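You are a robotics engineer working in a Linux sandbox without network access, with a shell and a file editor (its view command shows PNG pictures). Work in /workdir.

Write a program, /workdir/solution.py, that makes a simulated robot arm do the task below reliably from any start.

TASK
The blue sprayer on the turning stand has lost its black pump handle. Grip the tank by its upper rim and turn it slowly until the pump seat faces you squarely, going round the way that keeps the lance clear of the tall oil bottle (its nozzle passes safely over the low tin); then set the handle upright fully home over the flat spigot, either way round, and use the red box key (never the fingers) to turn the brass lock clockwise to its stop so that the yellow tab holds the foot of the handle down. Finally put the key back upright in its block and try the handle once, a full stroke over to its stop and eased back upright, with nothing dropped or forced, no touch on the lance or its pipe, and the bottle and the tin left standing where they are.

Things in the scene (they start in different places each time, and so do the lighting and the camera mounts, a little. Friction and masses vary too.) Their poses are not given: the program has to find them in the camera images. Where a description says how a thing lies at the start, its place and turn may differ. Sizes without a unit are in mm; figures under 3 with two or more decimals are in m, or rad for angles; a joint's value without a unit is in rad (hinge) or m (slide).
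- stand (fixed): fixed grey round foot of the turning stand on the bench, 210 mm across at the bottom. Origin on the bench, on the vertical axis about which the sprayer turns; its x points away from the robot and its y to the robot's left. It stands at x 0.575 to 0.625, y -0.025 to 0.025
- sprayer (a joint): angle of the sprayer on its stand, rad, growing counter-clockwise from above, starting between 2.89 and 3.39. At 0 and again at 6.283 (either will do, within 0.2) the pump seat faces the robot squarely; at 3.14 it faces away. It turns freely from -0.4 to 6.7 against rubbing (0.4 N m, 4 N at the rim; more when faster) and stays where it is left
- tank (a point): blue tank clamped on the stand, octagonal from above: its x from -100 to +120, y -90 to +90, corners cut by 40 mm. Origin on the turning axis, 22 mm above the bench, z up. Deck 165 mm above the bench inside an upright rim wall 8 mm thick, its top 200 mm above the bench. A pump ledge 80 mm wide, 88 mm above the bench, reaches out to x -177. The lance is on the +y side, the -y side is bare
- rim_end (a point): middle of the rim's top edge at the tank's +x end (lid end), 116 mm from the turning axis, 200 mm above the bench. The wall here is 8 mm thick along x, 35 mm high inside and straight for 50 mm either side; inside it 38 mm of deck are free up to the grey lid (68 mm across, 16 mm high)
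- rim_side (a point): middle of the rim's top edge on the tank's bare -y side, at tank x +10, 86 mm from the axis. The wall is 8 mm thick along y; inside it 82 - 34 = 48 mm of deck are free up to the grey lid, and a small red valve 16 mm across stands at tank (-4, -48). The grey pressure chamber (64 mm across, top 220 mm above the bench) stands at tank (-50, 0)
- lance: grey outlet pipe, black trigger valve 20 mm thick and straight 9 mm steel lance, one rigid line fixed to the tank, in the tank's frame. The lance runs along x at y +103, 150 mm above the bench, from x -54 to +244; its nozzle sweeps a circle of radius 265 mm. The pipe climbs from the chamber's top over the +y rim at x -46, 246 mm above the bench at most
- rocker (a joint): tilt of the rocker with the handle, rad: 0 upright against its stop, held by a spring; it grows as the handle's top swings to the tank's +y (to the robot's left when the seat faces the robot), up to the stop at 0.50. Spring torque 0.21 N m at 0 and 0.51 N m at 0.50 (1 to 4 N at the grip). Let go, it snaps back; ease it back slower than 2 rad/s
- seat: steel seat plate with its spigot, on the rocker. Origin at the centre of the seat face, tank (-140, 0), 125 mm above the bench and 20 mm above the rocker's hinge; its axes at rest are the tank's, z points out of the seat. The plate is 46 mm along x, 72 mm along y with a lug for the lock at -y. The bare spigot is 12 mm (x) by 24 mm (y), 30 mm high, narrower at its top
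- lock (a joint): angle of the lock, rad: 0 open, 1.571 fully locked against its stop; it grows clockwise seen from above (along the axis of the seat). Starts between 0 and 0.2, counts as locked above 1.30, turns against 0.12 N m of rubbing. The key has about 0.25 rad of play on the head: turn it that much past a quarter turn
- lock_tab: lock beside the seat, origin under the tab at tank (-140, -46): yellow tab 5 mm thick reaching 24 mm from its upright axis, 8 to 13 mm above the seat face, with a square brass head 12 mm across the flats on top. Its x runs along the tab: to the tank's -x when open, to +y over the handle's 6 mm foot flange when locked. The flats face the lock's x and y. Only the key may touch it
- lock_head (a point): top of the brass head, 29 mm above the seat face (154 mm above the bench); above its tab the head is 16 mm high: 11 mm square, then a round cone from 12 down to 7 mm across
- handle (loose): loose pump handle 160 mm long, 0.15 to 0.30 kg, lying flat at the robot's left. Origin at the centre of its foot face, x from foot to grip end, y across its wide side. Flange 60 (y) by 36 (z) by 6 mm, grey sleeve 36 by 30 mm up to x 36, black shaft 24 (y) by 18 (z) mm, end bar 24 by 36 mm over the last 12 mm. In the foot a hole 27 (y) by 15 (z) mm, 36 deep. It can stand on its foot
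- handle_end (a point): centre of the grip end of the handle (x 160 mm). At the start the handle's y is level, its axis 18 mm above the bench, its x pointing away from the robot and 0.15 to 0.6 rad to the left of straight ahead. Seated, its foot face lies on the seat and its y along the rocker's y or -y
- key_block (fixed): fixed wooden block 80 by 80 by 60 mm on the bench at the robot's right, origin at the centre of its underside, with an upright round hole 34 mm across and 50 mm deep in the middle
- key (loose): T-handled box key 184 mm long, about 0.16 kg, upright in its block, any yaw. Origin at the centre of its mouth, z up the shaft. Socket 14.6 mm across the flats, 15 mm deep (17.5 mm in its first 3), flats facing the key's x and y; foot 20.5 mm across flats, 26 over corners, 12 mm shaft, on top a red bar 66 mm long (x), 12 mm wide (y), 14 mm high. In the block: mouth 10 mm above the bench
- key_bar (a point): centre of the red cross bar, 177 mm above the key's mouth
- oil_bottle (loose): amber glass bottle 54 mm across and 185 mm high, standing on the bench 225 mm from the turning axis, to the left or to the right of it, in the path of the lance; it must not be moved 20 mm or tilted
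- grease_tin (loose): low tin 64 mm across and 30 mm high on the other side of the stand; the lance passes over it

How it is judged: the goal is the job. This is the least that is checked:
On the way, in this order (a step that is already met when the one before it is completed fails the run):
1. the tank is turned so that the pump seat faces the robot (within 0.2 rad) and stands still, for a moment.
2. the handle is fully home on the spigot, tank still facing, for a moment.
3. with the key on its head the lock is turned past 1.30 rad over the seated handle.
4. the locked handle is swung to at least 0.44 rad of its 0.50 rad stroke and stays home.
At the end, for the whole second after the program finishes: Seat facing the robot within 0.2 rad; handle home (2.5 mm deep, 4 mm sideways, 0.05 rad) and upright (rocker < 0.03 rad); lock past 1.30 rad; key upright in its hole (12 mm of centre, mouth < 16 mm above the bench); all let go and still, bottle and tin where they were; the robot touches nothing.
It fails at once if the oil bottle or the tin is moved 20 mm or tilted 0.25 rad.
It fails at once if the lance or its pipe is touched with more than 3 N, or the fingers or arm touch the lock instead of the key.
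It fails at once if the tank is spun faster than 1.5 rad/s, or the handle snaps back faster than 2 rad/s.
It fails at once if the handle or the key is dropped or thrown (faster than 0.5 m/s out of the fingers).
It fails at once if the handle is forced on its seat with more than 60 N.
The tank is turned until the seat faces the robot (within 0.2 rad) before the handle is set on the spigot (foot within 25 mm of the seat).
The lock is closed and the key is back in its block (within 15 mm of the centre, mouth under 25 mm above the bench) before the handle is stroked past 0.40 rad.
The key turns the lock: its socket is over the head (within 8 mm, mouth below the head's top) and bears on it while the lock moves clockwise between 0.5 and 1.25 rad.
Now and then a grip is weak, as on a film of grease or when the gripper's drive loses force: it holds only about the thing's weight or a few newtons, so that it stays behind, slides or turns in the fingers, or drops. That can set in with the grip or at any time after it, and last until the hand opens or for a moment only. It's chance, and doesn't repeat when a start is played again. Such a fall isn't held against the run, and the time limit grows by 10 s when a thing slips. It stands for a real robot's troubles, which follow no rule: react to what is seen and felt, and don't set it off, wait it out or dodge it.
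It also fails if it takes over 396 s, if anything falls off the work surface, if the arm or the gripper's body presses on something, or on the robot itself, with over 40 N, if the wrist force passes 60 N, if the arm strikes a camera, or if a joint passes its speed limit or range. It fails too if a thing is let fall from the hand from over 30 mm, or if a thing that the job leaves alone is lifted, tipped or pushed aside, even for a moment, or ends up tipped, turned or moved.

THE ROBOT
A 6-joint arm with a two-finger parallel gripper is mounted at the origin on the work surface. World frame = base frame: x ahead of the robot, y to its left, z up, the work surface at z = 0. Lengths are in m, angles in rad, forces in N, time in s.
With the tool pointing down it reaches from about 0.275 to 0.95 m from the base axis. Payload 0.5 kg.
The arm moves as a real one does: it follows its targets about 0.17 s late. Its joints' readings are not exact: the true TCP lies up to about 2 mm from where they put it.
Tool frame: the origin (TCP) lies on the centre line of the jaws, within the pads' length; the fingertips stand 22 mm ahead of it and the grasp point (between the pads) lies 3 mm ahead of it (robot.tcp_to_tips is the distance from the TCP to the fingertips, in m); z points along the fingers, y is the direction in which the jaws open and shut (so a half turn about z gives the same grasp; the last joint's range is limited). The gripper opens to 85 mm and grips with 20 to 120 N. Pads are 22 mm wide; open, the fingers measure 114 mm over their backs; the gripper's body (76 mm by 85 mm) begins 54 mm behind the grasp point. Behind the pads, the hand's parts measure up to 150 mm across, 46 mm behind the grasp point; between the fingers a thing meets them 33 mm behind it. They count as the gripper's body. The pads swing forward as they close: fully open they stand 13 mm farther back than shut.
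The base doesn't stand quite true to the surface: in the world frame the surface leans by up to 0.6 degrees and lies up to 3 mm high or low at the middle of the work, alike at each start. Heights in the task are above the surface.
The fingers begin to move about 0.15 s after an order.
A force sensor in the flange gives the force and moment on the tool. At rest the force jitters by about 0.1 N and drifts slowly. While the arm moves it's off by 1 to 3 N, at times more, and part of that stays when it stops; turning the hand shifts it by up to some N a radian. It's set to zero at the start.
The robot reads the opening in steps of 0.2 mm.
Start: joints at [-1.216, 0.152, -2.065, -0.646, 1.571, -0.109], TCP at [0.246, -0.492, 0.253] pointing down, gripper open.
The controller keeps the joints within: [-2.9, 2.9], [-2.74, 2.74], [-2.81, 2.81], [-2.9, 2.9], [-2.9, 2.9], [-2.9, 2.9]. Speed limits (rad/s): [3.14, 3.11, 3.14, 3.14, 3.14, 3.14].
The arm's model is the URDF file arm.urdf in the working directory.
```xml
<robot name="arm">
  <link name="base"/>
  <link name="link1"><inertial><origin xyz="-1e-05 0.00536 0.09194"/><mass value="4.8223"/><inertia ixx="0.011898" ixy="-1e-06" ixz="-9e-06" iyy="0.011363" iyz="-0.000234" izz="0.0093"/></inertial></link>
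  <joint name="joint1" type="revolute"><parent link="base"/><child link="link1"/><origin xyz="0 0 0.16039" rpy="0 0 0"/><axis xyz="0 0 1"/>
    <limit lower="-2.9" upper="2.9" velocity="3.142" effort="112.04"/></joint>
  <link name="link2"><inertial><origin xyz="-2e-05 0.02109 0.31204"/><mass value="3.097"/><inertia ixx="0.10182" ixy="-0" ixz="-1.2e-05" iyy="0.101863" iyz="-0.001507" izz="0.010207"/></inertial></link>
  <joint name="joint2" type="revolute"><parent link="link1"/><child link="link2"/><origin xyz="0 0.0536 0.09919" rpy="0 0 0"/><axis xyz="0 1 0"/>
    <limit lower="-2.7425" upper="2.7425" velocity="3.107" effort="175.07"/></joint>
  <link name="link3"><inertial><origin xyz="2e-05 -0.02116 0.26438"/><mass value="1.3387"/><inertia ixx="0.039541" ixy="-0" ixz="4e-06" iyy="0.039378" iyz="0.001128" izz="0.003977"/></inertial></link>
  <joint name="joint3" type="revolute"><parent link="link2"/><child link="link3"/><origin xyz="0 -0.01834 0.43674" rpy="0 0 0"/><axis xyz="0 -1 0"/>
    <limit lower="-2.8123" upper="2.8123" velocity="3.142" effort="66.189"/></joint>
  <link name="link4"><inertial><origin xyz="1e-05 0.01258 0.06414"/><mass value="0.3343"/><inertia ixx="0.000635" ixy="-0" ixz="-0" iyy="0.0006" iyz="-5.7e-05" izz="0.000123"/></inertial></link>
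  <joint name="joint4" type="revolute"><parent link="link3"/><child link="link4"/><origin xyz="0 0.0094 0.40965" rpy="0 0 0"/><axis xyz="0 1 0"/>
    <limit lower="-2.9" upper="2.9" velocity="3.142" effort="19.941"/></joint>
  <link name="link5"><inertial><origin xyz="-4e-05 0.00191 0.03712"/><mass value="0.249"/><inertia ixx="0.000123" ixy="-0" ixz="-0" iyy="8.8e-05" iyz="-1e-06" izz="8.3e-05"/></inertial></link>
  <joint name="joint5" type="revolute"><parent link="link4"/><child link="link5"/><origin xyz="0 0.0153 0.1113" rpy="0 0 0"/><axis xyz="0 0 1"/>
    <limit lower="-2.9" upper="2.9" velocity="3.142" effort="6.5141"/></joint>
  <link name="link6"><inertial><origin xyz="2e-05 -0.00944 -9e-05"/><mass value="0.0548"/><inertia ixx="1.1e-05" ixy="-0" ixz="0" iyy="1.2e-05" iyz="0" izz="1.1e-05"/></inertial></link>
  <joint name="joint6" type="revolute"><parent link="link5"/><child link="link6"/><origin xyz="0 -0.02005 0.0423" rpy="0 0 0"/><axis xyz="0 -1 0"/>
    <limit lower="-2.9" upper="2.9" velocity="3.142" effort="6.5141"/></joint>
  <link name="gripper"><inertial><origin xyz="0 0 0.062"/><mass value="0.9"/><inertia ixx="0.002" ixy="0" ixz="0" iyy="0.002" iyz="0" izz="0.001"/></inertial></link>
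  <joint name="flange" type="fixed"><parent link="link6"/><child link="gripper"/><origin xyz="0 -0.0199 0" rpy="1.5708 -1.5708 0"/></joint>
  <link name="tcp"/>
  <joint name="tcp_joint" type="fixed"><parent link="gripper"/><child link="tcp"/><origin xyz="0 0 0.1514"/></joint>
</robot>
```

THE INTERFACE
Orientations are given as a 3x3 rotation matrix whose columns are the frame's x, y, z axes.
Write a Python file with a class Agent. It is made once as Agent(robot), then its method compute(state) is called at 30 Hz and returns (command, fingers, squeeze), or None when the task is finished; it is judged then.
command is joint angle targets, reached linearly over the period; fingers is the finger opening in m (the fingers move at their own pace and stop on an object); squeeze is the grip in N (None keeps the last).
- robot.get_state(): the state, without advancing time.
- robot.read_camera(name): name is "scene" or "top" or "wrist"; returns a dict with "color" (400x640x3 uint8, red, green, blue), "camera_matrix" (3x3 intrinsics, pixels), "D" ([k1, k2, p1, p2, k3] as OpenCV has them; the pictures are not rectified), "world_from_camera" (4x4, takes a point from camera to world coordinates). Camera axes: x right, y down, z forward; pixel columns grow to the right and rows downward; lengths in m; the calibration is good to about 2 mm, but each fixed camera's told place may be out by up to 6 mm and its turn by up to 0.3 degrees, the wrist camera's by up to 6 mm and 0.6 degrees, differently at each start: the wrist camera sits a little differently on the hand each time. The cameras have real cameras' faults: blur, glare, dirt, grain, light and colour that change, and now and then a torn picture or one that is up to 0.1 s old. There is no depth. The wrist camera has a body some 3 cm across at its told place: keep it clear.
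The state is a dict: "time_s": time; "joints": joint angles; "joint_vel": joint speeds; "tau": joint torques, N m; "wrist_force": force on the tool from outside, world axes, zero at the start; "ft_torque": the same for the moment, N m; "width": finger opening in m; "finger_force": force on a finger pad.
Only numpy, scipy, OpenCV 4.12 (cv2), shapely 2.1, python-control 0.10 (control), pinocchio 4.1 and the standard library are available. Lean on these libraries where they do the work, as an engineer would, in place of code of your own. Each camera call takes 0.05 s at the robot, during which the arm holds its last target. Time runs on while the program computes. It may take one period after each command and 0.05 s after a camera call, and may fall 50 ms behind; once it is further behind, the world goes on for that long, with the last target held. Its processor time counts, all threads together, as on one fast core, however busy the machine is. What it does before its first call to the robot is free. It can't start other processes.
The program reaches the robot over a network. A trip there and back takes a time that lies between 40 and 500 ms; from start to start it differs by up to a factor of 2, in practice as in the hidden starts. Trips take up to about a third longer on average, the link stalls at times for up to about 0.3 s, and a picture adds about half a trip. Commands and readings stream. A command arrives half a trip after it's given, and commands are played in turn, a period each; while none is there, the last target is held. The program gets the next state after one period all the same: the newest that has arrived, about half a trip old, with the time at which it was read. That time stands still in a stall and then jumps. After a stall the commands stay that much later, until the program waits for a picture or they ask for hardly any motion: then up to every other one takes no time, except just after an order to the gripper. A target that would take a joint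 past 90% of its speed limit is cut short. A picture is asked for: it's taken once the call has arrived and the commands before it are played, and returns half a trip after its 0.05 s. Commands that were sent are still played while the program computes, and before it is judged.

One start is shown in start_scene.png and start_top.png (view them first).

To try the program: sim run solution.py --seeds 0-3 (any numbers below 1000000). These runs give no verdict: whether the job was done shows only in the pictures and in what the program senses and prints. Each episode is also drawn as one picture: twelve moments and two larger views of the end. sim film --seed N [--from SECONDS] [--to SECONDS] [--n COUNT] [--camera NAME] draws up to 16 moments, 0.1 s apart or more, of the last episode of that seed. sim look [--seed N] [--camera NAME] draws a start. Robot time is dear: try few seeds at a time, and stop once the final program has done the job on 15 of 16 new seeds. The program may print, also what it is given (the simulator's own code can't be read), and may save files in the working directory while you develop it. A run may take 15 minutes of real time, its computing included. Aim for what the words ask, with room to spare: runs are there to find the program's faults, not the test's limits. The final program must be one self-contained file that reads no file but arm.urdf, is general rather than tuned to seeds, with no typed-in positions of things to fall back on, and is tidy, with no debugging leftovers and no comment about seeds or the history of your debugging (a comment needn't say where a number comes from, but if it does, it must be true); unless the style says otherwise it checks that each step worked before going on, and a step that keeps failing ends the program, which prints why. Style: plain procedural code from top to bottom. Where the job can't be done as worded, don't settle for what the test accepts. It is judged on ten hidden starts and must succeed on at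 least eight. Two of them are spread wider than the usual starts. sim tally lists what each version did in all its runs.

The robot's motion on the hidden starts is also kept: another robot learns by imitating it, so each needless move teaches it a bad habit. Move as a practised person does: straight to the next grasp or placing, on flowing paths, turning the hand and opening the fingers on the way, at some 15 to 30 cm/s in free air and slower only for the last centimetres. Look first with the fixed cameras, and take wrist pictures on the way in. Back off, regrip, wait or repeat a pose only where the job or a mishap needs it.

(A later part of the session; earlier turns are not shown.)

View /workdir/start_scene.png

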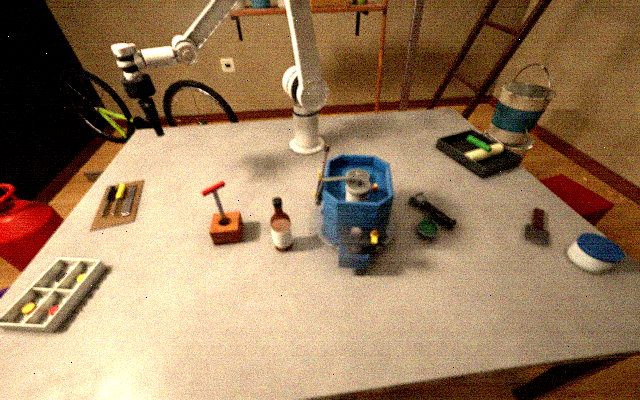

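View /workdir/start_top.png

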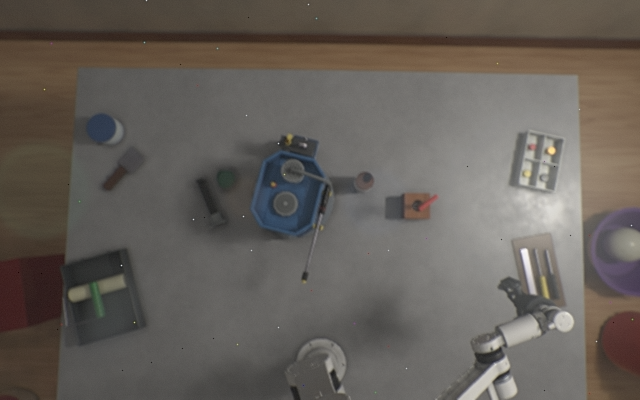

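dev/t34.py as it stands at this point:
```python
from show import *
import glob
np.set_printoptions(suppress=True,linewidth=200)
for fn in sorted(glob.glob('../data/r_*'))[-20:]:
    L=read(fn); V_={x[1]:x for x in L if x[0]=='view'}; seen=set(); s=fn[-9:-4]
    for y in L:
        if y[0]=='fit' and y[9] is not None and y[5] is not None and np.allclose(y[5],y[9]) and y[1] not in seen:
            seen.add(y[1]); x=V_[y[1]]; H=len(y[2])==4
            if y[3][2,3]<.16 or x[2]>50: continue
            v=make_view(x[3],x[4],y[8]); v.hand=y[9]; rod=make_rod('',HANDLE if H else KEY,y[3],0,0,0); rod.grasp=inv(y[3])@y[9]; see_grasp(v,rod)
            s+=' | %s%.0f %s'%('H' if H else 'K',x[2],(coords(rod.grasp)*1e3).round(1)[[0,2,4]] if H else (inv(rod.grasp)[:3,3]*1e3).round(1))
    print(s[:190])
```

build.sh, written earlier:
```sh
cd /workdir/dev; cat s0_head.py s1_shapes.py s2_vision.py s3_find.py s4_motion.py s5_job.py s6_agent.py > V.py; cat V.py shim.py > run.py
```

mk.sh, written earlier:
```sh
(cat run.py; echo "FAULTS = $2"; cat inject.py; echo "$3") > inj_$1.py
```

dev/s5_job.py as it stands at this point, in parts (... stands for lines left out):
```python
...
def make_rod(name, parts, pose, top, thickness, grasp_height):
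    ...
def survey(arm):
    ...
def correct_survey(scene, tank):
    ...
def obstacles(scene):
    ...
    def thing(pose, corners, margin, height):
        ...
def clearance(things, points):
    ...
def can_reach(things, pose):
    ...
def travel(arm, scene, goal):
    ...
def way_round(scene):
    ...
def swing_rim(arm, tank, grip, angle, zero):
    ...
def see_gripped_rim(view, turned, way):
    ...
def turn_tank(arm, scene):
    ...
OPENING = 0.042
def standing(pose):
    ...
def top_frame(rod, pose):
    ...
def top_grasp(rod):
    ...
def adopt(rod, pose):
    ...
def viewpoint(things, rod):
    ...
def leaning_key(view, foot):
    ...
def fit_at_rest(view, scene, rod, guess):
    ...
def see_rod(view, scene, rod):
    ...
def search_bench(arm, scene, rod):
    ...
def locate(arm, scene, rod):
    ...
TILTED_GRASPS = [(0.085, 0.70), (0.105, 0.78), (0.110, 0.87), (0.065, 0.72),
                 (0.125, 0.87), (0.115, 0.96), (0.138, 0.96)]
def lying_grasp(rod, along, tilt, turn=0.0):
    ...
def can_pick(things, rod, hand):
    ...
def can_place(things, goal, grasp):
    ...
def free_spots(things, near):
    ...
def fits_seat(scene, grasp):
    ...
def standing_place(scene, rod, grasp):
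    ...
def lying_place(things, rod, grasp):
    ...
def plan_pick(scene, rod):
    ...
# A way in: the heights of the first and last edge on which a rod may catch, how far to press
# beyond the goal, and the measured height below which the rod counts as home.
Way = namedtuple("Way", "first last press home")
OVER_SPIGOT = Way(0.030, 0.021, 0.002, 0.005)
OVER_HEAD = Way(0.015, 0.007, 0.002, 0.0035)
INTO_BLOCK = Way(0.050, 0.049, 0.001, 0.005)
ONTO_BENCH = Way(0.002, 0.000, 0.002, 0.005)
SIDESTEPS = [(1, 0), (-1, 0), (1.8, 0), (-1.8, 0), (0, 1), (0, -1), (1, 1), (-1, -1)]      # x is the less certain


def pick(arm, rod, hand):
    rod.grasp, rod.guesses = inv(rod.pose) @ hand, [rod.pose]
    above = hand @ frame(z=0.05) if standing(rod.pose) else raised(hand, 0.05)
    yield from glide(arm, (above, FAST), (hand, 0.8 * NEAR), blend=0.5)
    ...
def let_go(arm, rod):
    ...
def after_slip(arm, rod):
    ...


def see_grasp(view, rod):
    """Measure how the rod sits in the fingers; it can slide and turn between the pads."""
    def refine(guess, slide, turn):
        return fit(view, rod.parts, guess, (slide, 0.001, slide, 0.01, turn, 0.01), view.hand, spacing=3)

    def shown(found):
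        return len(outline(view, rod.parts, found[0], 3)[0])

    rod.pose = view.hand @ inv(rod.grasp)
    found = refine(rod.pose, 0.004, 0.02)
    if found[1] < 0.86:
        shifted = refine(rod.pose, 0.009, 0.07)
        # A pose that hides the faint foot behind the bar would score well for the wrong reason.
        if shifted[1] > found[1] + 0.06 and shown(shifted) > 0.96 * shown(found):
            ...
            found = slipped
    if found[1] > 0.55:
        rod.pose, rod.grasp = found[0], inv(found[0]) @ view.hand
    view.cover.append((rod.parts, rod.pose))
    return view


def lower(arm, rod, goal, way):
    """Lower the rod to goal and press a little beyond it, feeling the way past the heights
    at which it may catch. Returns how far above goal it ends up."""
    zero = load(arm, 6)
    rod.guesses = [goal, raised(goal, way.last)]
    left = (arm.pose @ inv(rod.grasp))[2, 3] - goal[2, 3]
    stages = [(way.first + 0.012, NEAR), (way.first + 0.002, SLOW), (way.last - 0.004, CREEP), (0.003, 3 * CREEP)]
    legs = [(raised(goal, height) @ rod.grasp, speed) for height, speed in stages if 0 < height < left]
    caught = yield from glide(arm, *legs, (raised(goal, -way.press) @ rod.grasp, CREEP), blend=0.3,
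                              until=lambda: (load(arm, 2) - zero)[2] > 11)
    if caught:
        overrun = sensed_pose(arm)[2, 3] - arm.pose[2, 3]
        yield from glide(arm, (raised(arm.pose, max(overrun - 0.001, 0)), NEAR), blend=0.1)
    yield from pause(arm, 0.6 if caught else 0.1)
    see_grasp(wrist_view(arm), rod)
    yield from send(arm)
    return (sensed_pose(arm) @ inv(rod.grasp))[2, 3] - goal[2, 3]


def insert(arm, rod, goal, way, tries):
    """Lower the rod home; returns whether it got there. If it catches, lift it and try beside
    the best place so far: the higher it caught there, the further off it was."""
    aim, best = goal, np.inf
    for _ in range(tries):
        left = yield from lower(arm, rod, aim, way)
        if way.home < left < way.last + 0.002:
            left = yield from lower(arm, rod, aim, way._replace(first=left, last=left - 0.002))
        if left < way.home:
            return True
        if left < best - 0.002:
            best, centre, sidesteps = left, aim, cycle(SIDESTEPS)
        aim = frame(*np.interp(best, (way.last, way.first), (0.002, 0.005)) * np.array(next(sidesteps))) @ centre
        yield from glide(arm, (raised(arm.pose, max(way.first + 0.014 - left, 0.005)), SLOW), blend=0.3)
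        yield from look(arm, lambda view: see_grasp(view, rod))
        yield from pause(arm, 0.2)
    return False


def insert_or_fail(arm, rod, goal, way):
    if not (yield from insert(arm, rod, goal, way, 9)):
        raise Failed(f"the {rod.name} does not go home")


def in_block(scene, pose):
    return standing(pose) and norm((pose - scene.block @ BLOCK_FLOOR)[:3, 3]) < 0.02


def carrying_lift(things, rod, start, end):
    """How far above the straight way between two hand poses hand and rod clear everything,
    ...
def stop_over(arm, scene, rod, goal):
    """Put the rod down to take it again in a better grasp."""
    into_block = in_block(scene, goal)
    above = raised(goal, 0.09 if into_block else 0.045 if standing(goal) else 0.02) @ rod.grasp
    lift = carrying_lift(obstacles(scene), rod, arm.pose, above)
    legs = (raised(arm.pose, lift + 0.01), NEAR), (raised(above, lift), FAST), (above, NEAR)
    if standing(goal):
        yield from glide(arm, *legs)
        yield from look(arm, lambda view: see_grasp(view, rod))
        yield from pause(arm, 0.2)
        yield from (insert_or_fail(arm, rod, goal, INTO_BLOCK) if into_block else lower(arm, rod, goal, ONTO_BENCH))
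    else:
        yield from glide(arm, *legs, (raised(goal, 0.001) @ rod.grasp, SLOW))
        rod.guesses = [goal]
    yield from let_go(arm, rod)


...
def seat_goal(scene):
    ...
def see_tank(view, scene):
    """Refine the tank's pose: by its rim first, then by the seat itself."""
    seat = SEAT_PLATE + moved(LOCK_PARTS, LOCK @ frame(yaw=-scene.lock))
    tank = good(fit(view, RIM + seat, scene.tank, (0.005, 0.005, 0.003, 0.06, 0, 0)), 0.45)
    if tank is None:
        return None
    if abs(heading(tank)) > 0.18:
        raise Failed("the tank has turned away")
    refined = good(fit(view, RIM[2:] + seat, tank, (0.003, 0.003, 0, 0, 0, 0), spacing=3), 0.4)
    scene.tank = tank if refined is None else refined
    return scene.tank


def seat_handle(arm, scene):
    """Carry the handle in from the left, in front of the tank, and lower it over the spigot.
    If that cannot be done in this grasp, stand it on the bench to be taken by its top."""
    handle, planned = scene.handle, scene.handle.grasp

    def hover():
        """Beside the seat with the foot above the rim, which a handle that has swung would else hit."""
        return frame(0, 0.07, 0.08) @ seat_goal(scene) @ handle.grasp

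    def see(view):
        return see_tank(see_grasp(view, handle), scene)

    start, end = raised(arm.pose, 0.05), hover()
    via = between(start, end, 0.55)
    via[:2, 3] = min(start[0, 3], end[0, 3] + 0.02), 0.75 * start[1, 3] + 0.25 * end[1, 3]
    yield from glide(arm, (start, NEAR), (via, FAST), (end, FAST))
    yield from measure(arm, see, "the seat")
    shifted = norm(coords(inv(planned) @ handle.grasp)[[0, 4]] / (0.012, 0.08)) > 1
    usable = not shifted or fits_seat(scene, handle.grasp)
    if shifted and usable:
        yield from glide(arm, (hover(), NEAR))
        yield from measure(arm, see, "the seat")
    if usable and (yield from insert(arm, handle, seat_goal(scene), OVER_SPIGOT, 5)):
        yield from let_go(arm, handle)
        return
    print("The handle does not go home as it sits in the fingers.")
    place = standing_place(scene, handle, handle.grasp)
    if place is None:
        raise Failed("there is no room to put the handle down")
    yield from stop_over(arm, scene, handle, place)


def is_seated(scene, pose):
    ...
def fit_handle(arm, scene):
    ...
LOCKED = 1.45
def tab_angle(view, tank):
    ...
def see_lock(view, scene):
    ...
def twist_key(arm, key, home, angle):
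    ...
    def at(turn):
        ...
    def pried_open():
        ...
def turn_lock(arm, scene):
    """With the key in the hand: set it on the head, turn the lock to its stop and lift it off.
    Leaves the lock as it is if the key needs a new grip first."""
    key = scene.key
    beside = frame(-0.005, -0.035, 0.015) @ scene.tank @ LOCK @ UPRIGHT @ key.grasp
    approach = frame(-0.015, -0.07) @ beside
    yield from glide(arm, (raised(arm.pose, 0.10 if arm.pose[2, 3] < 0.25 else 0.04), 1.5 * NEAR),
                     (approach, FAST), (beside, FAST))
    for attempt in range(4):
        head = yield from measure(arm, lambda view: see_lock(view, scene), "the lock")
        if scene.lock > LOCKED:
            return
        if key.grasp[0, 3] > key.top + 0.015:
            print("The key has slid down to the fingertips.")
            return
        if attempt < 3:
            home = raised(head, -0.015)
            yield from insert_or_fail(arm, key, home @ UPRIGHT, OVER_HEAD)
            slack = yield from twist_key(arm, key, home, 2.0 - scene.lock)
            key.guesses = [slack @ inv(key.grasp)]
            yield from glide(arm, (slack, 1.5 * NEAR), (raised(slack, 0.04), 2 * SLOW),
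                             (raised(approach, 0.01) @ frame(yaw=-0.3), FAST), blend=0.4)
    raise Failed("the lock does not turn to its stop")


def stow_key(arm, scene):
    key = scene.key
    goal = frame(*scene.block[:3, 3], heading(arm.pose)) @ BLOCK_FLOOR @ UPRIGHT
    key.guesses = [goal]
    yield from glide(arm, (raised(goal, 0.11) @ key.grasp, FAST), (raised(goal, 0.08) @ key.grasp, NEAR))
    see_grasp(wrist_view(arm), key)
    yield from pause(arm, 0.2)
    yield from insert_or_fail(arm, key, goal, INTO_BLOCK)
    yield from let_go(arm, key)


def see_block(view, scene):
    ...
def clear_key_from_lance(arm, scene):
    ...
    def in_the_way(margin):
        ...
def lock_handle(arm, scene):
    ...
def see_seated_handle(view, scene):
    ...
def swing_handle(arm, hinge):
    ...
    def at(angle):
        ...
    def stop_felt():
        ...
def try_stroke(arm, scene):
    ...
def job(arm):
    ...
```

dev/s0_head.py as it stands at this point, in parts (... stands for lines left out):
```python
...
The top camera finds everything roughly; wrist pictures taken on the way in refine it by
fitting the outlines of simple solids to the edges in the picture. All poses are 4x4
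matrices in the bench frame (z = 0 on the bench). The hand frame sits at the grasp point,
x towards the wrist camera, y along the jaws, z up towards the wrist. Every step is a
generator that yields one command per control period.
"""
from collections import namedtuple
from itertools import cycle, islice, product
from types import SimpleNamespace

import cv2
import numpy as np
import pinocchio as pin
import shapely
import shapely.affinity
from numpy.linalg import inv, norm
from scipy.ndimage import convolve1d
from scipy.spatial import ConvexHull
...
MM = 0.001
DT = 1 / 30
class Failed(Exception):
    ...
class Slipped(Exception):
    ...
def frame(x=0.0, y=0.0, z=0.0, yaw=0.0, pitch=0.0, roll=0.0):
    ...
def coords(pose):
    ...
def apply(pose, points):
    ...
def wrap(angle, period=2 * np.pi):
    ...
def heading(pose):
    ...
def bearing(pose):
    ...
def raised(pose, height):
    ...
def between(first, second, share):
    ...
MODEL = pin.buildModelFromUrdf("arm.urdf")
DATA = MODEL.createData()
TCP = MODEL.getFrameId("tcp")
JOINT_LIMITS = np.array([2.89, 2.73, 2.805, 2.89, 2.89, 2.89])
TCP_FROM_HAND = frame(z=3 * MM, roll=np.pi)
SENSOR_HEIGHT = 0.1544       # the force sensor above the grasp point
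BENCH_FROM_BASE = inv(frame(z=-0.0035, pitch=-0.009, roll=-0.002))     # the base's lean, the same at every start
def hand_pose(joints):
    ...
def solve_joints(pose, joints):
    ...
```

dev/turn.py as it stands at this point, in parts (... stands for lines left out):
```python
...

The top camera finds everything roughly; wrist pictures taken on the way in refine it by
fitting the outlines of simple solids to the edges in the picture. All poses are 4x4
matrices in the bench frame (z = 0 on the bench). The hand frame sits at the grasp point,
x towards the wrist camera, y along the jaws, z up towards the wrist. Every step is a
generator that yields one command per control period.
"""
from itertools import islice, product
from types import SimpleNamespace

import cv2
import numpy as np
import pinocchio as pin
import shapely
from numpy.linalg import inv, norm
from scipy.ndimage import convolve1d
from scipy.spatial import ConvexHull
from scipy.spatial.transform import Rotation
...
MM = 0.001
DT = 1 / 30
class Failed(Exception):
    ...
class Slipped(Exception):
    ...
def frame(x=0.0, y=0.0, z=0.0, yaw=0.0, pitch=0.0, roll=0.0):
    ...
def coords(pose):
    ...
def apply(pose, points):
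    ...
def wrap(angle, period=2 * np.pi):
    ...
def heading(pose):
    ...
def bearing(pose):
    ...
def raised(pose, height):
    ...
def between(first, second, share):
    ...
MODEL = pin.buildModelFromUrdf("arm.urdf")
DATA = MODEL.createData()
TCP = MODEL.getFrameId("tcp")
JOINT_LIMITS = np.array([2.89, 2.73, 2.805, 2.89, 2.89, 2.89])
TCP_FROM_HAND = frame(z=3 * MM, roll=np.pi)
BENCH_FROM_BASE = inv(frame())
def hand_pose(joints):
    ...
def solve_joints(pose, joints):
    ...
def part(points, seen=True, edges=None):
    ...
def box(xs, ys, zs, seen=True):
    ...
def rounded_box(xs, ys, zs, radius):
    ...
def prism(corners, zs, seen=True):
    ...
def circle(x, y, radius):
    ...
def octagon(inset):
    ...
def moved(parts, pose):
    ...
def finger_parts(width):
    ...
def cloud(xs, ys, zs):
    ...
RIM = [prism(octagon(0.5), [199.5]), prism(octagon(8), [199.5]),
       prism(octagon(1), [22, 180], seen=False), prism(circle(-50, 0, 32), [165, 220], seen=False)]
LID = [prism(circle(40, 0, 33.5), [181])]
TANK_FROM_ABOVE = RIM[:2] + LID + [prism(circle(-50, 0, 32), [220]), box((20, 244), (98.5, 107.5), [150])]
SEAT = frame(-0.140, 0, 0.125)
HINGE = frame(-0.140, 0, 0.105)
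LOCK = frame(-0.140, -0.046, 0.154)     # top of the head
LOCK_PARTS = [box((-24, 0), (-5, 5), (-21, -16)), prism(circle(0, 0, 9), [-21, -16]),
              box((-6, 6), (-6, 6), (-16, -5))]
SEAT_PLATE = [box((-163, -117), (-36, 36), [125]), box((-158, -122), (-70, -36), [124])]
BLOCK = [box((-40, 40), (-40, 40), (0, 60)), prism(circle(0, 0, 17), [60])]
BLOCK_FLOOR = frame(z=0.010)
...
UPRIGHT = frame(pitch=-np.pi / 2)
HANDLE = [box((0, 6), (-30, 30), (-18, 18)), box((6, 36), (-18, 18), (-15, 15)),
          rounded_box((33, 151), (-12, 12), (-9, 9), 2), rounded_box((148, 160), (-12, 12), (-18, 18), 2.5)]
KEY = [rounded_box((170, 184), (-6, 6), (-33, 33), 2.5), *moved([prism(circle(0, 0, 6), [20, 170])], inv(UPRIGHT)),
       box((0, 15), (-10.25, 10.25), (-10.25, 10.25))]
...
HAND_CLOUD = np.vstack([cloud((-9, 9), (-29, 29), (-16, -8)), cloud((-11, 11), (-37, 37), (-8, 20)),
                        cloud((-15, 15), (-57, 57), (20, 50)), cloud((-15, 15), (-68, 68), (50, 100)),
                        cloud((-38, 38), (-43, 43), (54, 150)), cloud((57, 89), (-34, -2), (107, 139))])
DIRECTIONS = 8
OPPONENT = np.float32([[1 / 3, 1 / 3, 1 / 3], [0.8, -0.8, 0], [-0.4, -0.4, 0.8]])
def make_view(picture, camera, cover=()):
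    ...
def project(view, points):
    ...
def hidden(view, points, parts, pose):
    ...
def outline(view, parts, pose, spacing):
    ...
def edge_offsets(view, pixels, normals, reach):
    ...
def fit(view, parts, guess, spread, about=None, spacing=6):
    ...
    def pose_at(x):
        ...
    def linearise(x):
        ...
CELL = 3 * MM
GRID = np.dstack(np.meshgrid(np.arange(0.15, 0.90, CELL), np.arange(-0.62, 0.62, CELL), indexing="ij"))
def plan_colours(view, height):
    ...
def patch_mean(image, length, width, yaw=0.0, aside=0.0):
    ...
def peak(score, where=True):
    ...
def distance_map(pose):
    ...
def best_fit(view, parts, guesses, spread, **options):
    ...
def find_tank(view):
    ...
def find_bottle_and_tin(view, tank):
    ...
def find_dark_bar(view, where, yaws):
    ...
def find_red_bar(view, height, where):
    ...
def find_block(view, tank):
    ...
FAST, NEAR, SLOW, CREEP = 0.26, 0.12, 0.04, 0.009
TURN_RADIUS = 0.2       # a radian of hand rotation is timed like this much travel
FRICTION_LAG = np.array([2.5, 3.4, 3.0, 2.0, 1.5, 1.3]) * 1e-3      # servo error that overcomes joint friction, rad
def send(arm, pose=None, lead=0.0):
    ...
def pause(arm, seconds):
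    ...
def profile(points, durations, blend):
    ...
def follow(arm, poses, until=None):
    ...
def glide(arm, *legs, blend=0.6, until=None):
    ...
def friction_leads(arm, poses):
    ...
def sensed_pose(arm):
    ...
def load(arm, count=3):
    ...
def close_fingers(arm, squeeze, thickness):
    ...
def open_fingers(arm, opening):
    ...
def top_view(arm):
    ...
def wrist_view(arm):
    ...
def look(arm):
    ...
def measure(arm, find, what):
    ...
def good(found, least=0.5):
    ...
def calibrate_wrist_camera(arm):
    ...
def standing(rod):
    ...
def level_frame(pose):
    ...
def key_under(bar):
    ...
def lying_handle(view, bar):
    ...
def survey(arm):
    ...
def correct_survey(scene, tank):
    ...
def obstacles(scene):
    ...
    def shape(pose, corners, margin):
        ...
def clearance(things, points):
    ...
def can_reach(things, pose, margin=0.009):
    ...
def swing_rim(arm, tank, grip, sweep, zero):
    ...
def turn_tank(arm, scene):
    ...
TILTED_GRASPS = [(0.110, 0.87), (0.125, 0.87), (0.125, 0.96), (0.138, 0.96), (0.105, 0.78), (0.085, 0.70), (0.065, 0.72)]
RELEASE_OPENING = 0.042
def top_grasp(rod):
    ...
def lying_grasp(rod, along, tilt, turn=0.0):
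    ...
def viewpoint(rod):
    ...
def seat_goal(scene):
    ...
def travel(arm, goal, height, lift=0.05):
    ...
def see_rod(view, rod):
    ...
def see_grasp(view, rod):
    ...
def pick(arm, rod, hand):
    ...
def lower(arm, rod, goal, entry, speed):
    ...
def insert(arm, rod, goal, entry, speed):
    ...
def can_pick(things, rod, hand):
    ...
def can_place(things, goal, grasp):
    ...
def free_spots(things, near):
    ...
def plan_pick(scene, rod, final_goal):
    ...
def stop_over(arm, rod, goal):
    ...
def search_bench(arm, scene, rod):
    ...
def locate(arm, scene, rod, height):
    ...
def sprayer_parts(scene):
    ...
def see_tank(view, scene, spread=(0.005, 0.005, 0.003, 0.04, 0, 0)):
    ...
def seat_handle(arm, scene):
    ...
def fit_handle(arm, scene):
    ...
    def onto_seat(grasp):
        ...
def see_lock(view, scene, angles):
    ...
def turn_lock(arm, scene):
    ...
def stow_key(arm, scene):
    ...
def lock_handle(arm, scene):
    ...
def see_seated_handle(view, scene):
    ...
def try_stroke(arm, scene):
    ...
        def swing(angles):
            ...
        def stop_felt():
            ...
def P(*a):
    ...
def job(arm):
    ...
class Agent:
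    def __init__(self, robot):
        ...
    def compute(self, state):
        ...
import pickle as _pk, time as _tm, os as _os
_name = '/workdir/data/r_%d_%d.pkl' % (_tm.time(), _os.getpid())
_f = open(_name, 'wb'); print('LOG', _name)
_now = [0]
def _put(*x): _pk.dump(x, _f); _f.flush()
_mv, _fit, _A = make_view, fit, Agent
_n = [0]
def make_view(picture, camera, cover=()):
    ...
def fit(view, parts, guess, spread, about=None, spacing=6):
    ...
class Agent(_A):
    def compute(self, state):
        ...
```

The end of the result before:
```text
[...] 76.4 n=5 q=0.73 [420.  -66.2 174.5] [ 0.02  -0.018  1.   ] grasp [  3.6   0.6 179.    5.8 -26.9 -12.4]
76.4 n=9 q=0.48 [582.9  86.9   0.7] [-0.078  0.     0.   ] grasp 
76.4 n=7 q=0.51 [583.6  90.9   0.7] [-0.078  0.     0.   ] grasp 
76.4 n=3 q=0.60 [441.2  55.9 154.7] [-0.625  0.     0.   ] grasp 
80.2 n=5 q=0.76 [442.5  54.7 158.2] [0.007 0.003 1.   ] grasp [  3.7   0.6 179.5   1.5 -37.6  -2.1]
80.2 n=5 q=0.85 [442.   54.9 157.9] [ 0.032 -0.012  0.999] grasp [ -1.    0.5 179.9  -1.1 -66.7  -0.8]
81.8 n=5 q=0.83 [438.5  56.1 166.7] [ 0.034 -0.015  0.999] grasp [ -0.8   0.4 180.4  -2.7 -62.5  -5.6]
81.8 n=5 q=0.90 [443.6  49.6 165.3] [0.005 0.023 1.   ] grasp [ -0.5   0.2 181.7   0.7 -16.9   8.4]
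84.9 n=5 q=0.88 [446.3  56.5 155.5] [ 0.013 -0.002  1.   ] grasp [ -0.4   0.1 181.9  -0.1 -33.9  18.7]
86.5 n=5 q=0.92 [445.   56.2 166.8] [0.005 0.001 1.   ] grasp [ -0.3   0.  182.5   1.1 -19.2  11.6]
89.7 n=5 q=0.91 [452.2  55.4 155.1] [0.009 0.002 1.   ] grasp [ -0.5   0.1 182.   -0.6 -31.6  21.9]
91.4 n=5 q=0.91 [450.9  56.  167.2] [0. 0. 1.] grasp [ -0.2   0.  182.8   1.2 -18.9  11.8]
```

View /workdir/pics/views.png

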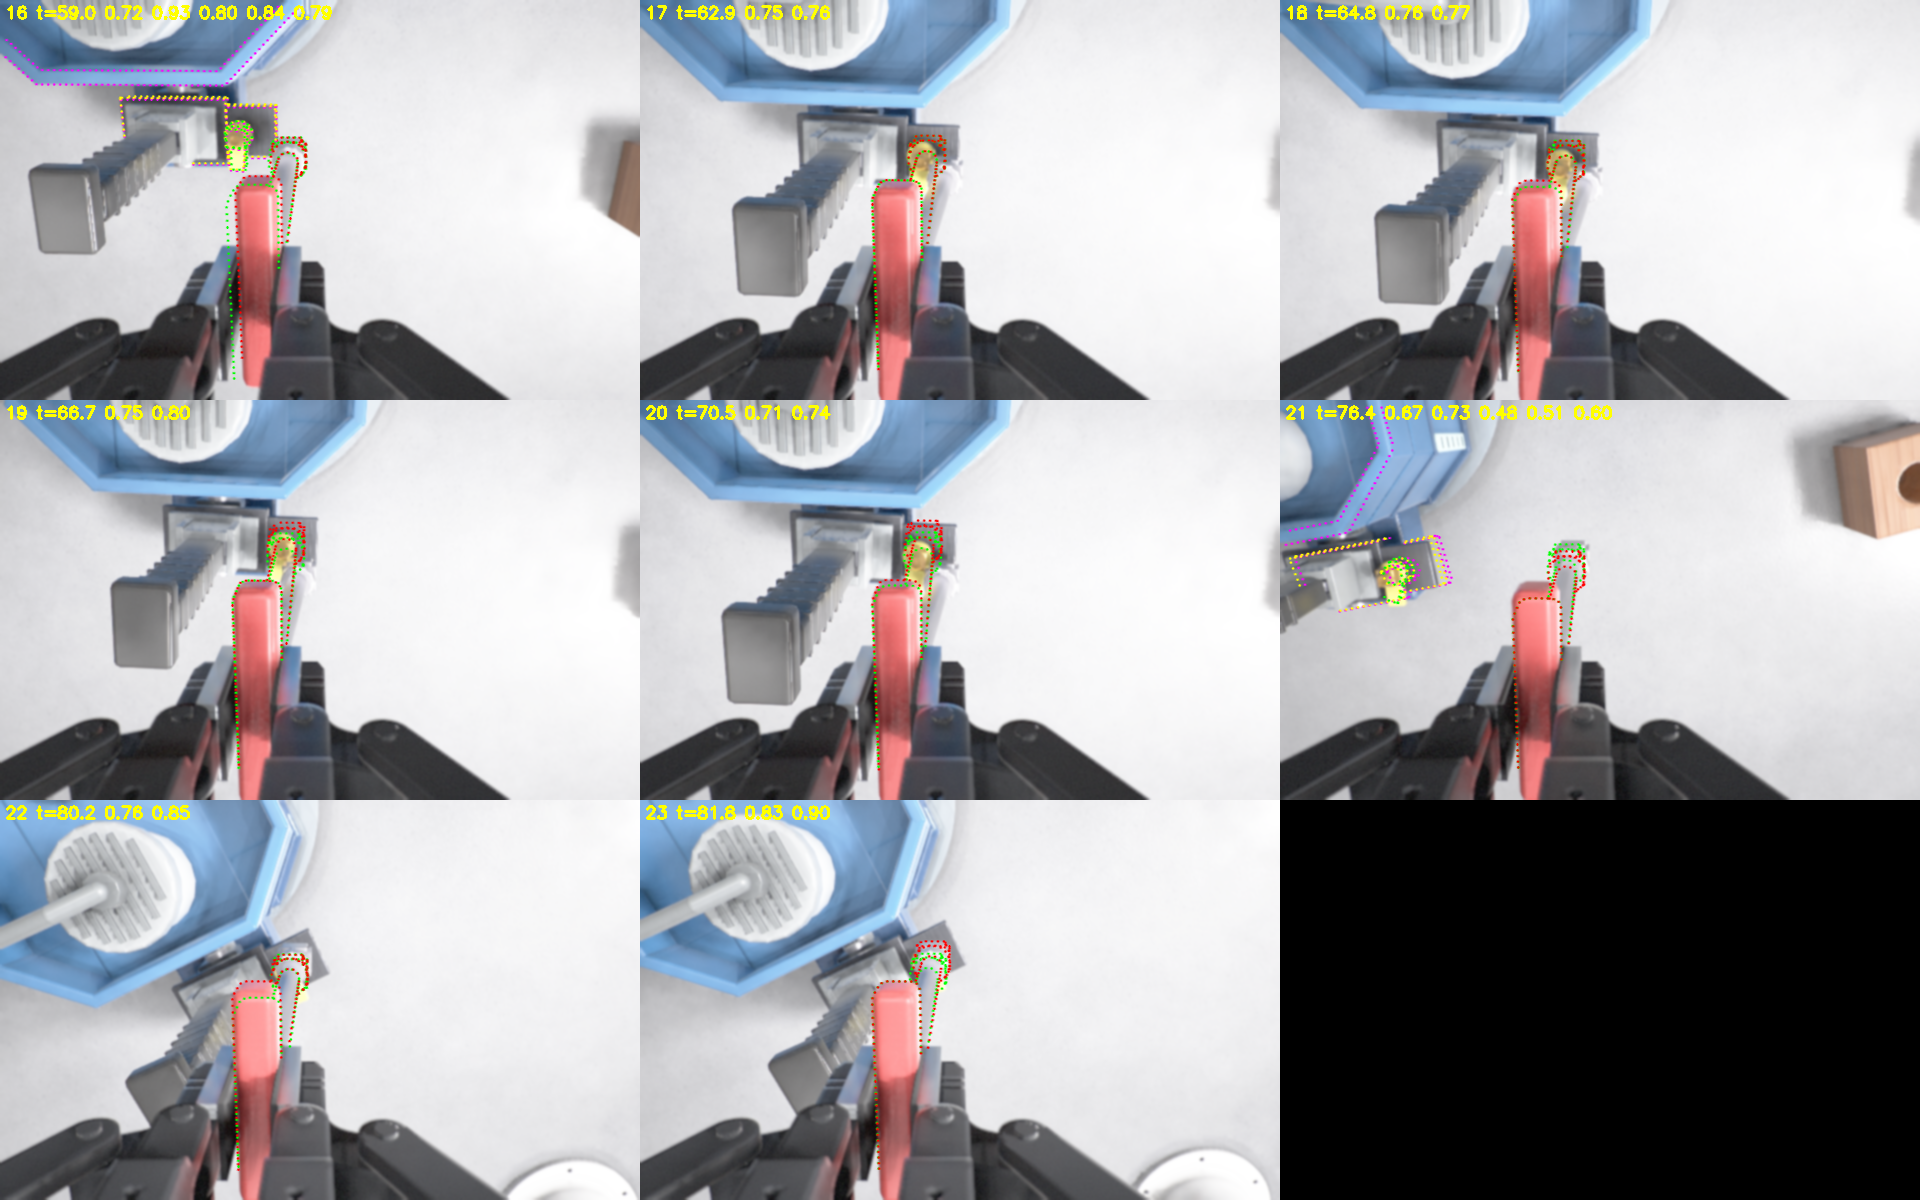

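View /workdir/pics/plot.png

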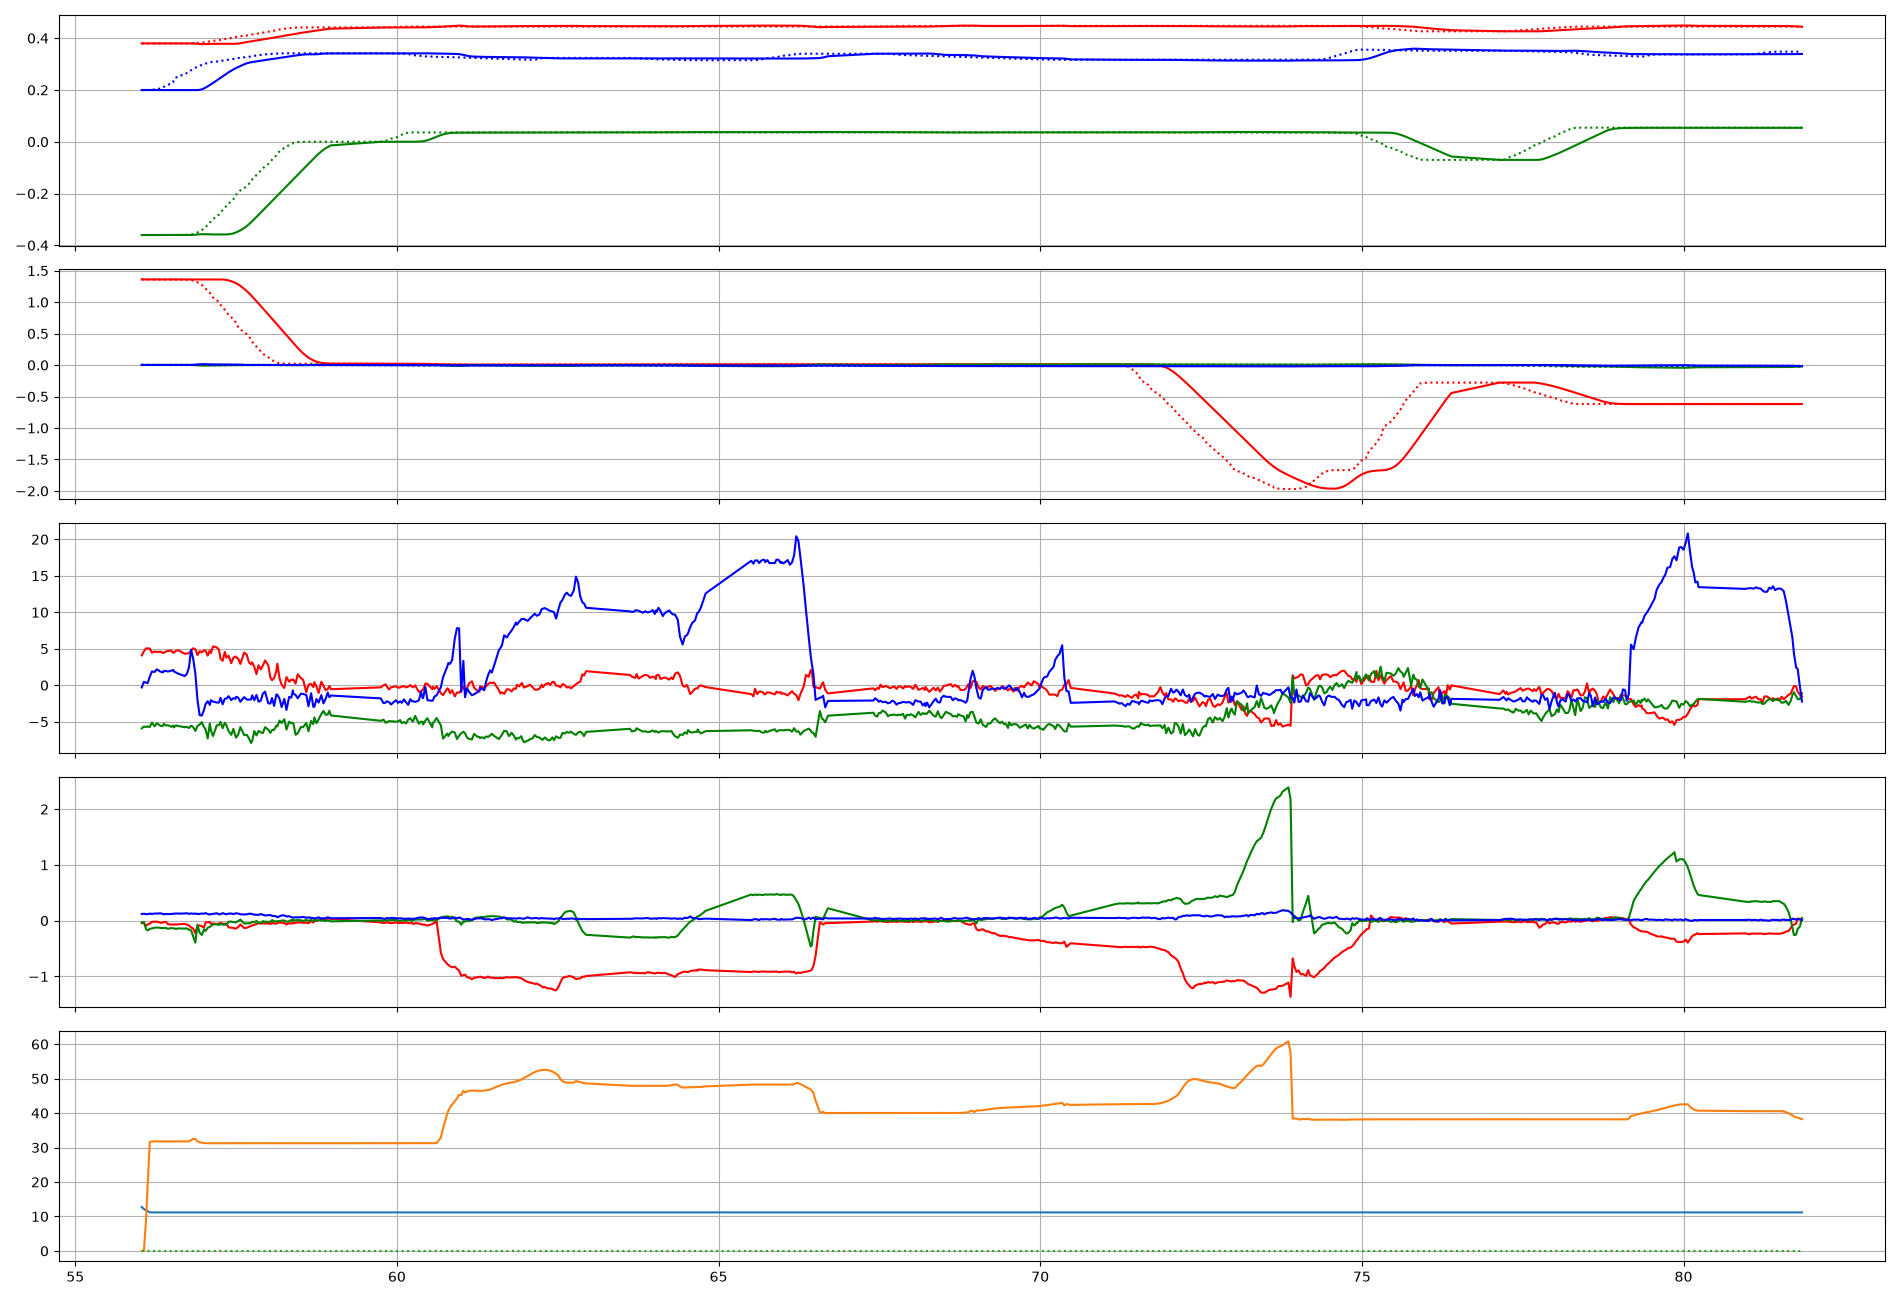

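```bash
cd /workdir/dev; python - <<'E'
def rep(a,b):
    global s
    assert s.count(a)==1,a
    s=s.replace(a,b)
s=open('s5_job.py').read()
rep('''    def shown(found):
        return len(outline(view, rod.parts, found[0], 3)[0])
''','''    def foot_shown(found):
        return np.sum(outline(view, rod.parts, found[0], 3)[0][:, 0] < 0.04)
''')
rep("shown(shifted) > 0.96 * shown(found)","foot_shown(shifted) >= 0.7 * foot_shown(found)")
old=s[s.index('def insert('):s.index('def in_block')]
rep(old,'''def insert(arm, rod, goal, way):
    """Lower the rod home; returns whether it got there. If it catches, lift it and try beside
    the best place so far: the higher it caught there, the further off it was."""
    aim, best = goal, np.inf
    if height_above(arm.pose, rod, goal) < way.first + 0.008:
        yield from lift_clear(arm, rod, goal, way)
    for _ in range(6):
        left = yield from lower(arm, rod, aim, way)
        if way.home < left < way.last + 0.002:
            left = yield from lower(arm, rod, aim, way._replace(first=left, last=left - 0.002))
        if left < way.home:
            return True
        if left < best - 0.002:
            best, centre, sidesteps = left, aim, iter(SIDESTEPS)
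        aim = frame(*np.interp(best, (way.last, way.first), (0.002, 0.005)) * np.array(next(sidesteps))) @ centre
        yield from lift_clear(arm, rod, goal, way)
        yield from look(arm, lambda view: see_grasp(view, rod))
        yield from pause(arm, 0.2)
    return False


def into_block(arm, key, goal):
    if not (yield from insert(arm, key, goal, INTO_BLOCK)):
        raise Failed("the key does not go into its block")


''')
rep('''def lower(arm''','''def height_above(hand, rod, goal):
    return (hand @ inv(rod.grasp))[2, 3] - goal[2, 3]


def lift_clear(arm, rod, goal, way):
    lift = max(way.first + 0.014 - height_above(arm.pose, rod, goal), 0.005)
    yield from glide(arm, (raised(arm.pose, lift), SLOW), blend=0.3)


def lower(arm''')
rep("    left = (arm.pose @ inv(rod.grasp))[2, 3] - goal[2, 3]\n","    left = height_above(arm.pose, rod, goal)\n")
rep("    return (sensed_pose(arm) @ inv(rod.grasp))[2, 3] - goal[2, 3]\n","    return height_above(sensed_pose(arm), rod, goal)\n")
rep("SIDESTEPS = [(1, 0), (-1, 0), (1.8, 0), (-1.8, 0), (0, 1), (0, -1), (1, 1), (-1, -1)] ","SIDESTEPS = [(1, 0), (-1, 0), (1.8, 0), (0, 1), (0, -1), (-1.8, 0)] ")
rep("    into_block = in_block(scene, goal)\n","    stowing = in_block(scene, goal)\n")
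rep("0.09 if into_block else","0.09 if stowing else")
rep("(insert_or_fail(arm, rod, goal, INTO_BLOCK) if into_block else","(into_block(arm, rod, goal) if stowing else")
rep("insert_or_fail(arm, key, goal, INTO_BLOCK)","into_block(arm, key, goal)")
rep("OVER_SPIGOT, 5)","OVER_SPIGOT)")
rep('''            yield from insert_or_fail(arm, key, home @ UPRIGHT, OVER_HEAD)
''','''            if not (yield from insert(arm, key, home @ UPRIGHT, OVER_HEAD)):
                print("The key does not go on as it sits in the fingers.")
                yield from glide(arm, (raised(approach, 0.01), FAST))
                return
''')
rep('''    tank = good(fit(view, RIM + seat, scene.tank, (0.005, 0.005, 0.003, 0.06, 0, 0)), 0.45)
''','''    spread = (0.005, 0.005, 0.003, 0.06, 0, 0)
    found = fit(view, RIM + seat, scene.tank, spread)
    if found[1] < 0.6:
        found = best_fit(view, RIM + seat, [scene.tank @ frame(yaw=turn) for turn in (0, -0.1, 0.1)], spread)
    tank = good(found, 0.45)
''')
rep("from itertools","from itertools") if False else None
open('s5_job.py','w').write(s)
s=open('s0_head.py').read(); rep('import cycle, islice','import islice'); open('s0_head.py','w').write(s)
E
sh build.sh; python -m pyflakes V.py; awk 'length>120{print FILENAME":"FNR": "$0}' V.py; sed -i 's/\[-20:\]/[-int(sys.argv[1]):]/; s/x\[2\]>50/x[2]>60/' t34.py; python t34.py 40 | cut -c1-130 | grep -E "6276|30937|2708|6502|20186|2711"
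sh mk.sh b "{}" "
_pk1 = pick
def pick(arm, rod, hand):
    n = _picks.get(rod.name, 0)
    if n == 0 and rod.name == 'key':
        yield from _pk1(arm, rod, hand @ frame(z=0.019)); rod.grasp = inv(rod.pose) @ hand
    else: yield from _pk1(arm, rod, hand)"
cd ..; (sim run dev/inj_b.py --seeds 213 > /tmp/b.txt 2>&1 & sim run dev/run.py --seeds 206,230,235 > /tmp/c.txt 2>&1; wait); cat /tmp/[bc].txt
```

```text
_2708 | H25 [109.7   5.2 874.9] | K41 [   2.     0.8 -170.2] | K51 [ -11.     0.5 -177.7]
_2711 | H24 [110.1   5.6 864.7] | K39 [   1.2    0.3 -170.3] | K48 [   1.2    0.  -170.1]
_6276 | H25 [110.3   6.1 924.8] | H30 [110.6   6.1 896.6] | H35 [110.9   6.2 883.5] | K49 [   3.2    1.1 -174.1]
20186 | H25 [110.    7.3 870. ] | H52 [ 144.7    2.4 1565.2]
30937 | H25 [111.    5.4 868.7] | H30 [112.3   9.3 965.1] | H34 [112.2   9.3 965. ] | H39 [112.3   9.3 965.3] | H44 [112.3   9.3 9
_6502 | H26 [  87.9    7.4 1152.8] | H29 [  87.7    9.4 1148.1] | H35 [  86.9    5.7 1104.5] | H40 [  86.9    5.8 1104.7] | K59 [ 
seed 213: ran (92.86 s, 2.45 s of it while the program computed)
  peaks (forces smoothed over 0.04 s; joint_speed as a share of its limit): {'wrist_N': 23.94, 'joint_speed': 0.59}
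  printed:
    LOG /workdir/data/r_1799222046_14202.pkl
     14.6 turned [0.58 0.08 0.03] 0.73
     18.6 see handle True 0.83 [0.33 0.3  0.02] [0.78 0.63 0.  ]
     18.6 plan handle q 0.83 [0.33 0.3  0.02] [0.09 0.7 ] None
     22.1 picked handle 1 23.9
     31.0 lower handle 0.35 [-6.6 -1.9 10.7]
     33.7 see handle True 0.98 [0.45 0.08 0.13] [-0.   -0.01  1.  ]
     37.0 see key True 0.84 [ 0.38 -0.36  0.01] [0. 0. 1.]
     37.0 plan key q 0.94 [ 0.38 -0.36  0.01] [0.17 1.57] None
     39.8 picked key 1 11.8
     42.7 grasp key [-21.1   1.1  -2.4  -7.3 -10.2  -0.9] 0.94
     42.7 lock 0.08 0.81 tank 0.02
    The key has slid down to the fingertips.
     51.2 lower key -1.17 [-1.3  1.1  7.2]
     52.6 see key True 0.97 [ 0.38 -0.36  0.01] [-0. -0.  1.]
     52.6 plan key q 0.93 [ 0.38 -0.36  0.01] [0.17 1.57] None
     55.5 picked key 2 11.8
     58.4 lock 0.01 0.75 tank 0.02
     63.0 lower key -0.8 [-0.1  0.1  4.3]
     68.3 lock 1.62 0.79 tank 0.01
     76.5 lower key -0.65 [-1.2  0.5  6.6]
     78.2 see key True 0.91 [ 0.38 -0.36  0.01] [-0.   -0.01  1.  ]
     89.0 stroke True
    Done: the handle is fitted, locked and tried.
seed 213 drawn, picture: /workdir/pics/film_120_213.png
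1 run
seed 206: ran (89.03 s, 2.42 s of it while the program computed)
  peaks (forces smoothed over 0.04 s; joint_speed as a share of its limit): {'wrist_N': 21.64, 'joint_speed': 0.62}
  printed:
    LOG /workdir/data/r_1799222046_14204.pkl
     15.4 turned [0.56 0.11 0.01] 0.82
     19.0 see handle True 0.68 [0.37 0.26 0.02] [0.96 0.29 0.  ]
     19.0 plan handle q 0.68 [0.37 0.26 0.02] [0.06 0.  ] [0.36 0.27 0.02]
     27.0 see handle True 0.78 [0.36 0.27 0.02] [0.02 1.   0.  ]
     27.0 plan handle q 0.78 [0.36 0.27 0.02] [0.08 0.7 ] None
     33.8 grasp handle [ -3.1  -0.1  -1.2   3.9 -11.1   2.7] 0.7
     39.0 grasp handle [ 0.5 -0.2  1.1  0.8  5.5  1.7] 0.71
     39.9 lower handle 0.37 [-0.9  0.8  9.8]
     42.6 see handle True 1. [0.42 0.11 0.13] [-0.   -0.01  1.  ]
     46.5 see key True 0.98 [ 0.38 -0.46  0.01] [ 0. -0.  1.]
     46.5 plan key q 0.9 [ 0.38 -0.46  0.01] [0.17 1.57] None
     52.9 lock 0.14 0.74 tank 0.01
     57.8 lower key -0.17 [-1.4 -0.7  7.5]
     63.0 lock 1.59 0.8 tank 0.
     71.9 lower key -0.52 [-0.9  1.3  6.5]
     73.5 see key True 0.98 [ 0.39 -0.46  0.01] [-0. -0.  1.]
     85.0 stroke True
    Done: the handle is fitted, locked and tried.
seed 230: ran (87.61 s, 2.1 s of it while the program computed)
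  peaks (forces smoothed over 0.04 s; joint_speed as a share of its limit): {'wrist_N': 22.45, 'joint_speed': 0.5}
  printed:
    LOG /workdir/data/r_1799222046_14209.pkl
      3.9 see key True 1. [ 0.34 -0.33  0.01] [-0. -0.  1.]
     13.0 lower key -0.82 [-2.3  0.4 10.6]
     14.6 see key True 1. [ 0.27 -0.41 -0.  ] [-0.   -0.01  1.  ]
     26.5 turned [ 0.52 -0.12  0.01] 0.79
     30.4 see handle True 0.77 [0.48 0.31 0.02] [ 0.99 -0.13  0.  ]
     30.4 plan handle q 0.77 [0.48 0.31 0.02] [0.12 0.96] None
     43.5 lower handle -0.34 [-0.7  2.3  9.5]
     45.8 see handle True 0.93 [ 0.38 -0.12  0.13] [-0. -0.  1.]
     48.8 see key True 1. [ 0.27 -0.41 -0.  ] [-0. -0.  1.]
     48.8 plan key q 1. [ 0.27 -0.41 -0.  ] [0.17 1.57] None
     54.1 lock 0.04 0.76 tank 0.01
     59.0 lower key -1.63 [0.21 1.58 3.19]
     64.2 lock 1.59 0.79 tank 0.01
     71.7 lower key -0.04 [-1.2  1.7  7.5]
     73.4 see key True 0.98 [ 0.34 -0.33  0.01] [-0. -0.  1.]
     83.7 stroke True
    Done: the handle is fitted, locked and tried.
seed 235: ran (94.02 s, 1.72 s of it while the program computed)
  peaks (forces smoothed over 0.04 s; joint_speed as a share of its limit): {'wrist_N': 35.6, 'joint_speed': 0.53}
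  printed:
    LOG /workdir/data/r_1799222046_14211.pkl
     15.3 turned [ 0.53  0.07 -0.  ] 0.87
     19.0 see handle True 0.78 [0.42 0.37 0.02] [0.91 0.42 0.  ]
     19.0 plan handle q 0.78 [0.42 0.37 0.02] [0.14 0.96] None
     26.1 grasp handle [-5.6  0.   1.6 -0.1 15.9  3.9] 0.93
     31.5 lower handle 24.9 [ 1.5  0.6 12.8]
     37.4 lower handle 25. [ 1.7  0.4 12.9]
     43.8 lower handle 17.9 [6.2 1.3 0.9]
     46.9 lower handle -0.73 [ 2.6 -2.2 -6.3]
     49.1 see handle True 0.93 [0.39 0.07 0.13] [ 0.   -0.01  1.  ]
     52.6 see key True 0.93 [ 0.43 -0.38  0.01] [-0.  0.  1.]
     52.6 plan key q 0.92 [ 0.43 -0.38  0.01] [0.17 1.57] None
     58.6 lock 0.12 0.74 tank -0.
     63.5 lower key -0.77 [-0.8 -0.   7.7]
     68.7 lock 1.6 0.85 tank -0.01
     77.1 lower key -0.14 [0.5 0.5 7.9]
     78.7 see key True 0.95 [ 0.43 -0.38  0.01] [-0.   -0.01  1.  ]
     90.0 stroke True
    Done: the handle is fitted, locked and tried.
seed 206 drawn, picture: /workdir/pics/film_123_206.png
seed 230 drawn, picture: /workdir/pics/film_123_230.png
seed 235 drawn, picture: /workdir/pics/film_123_235.png
3 run
```

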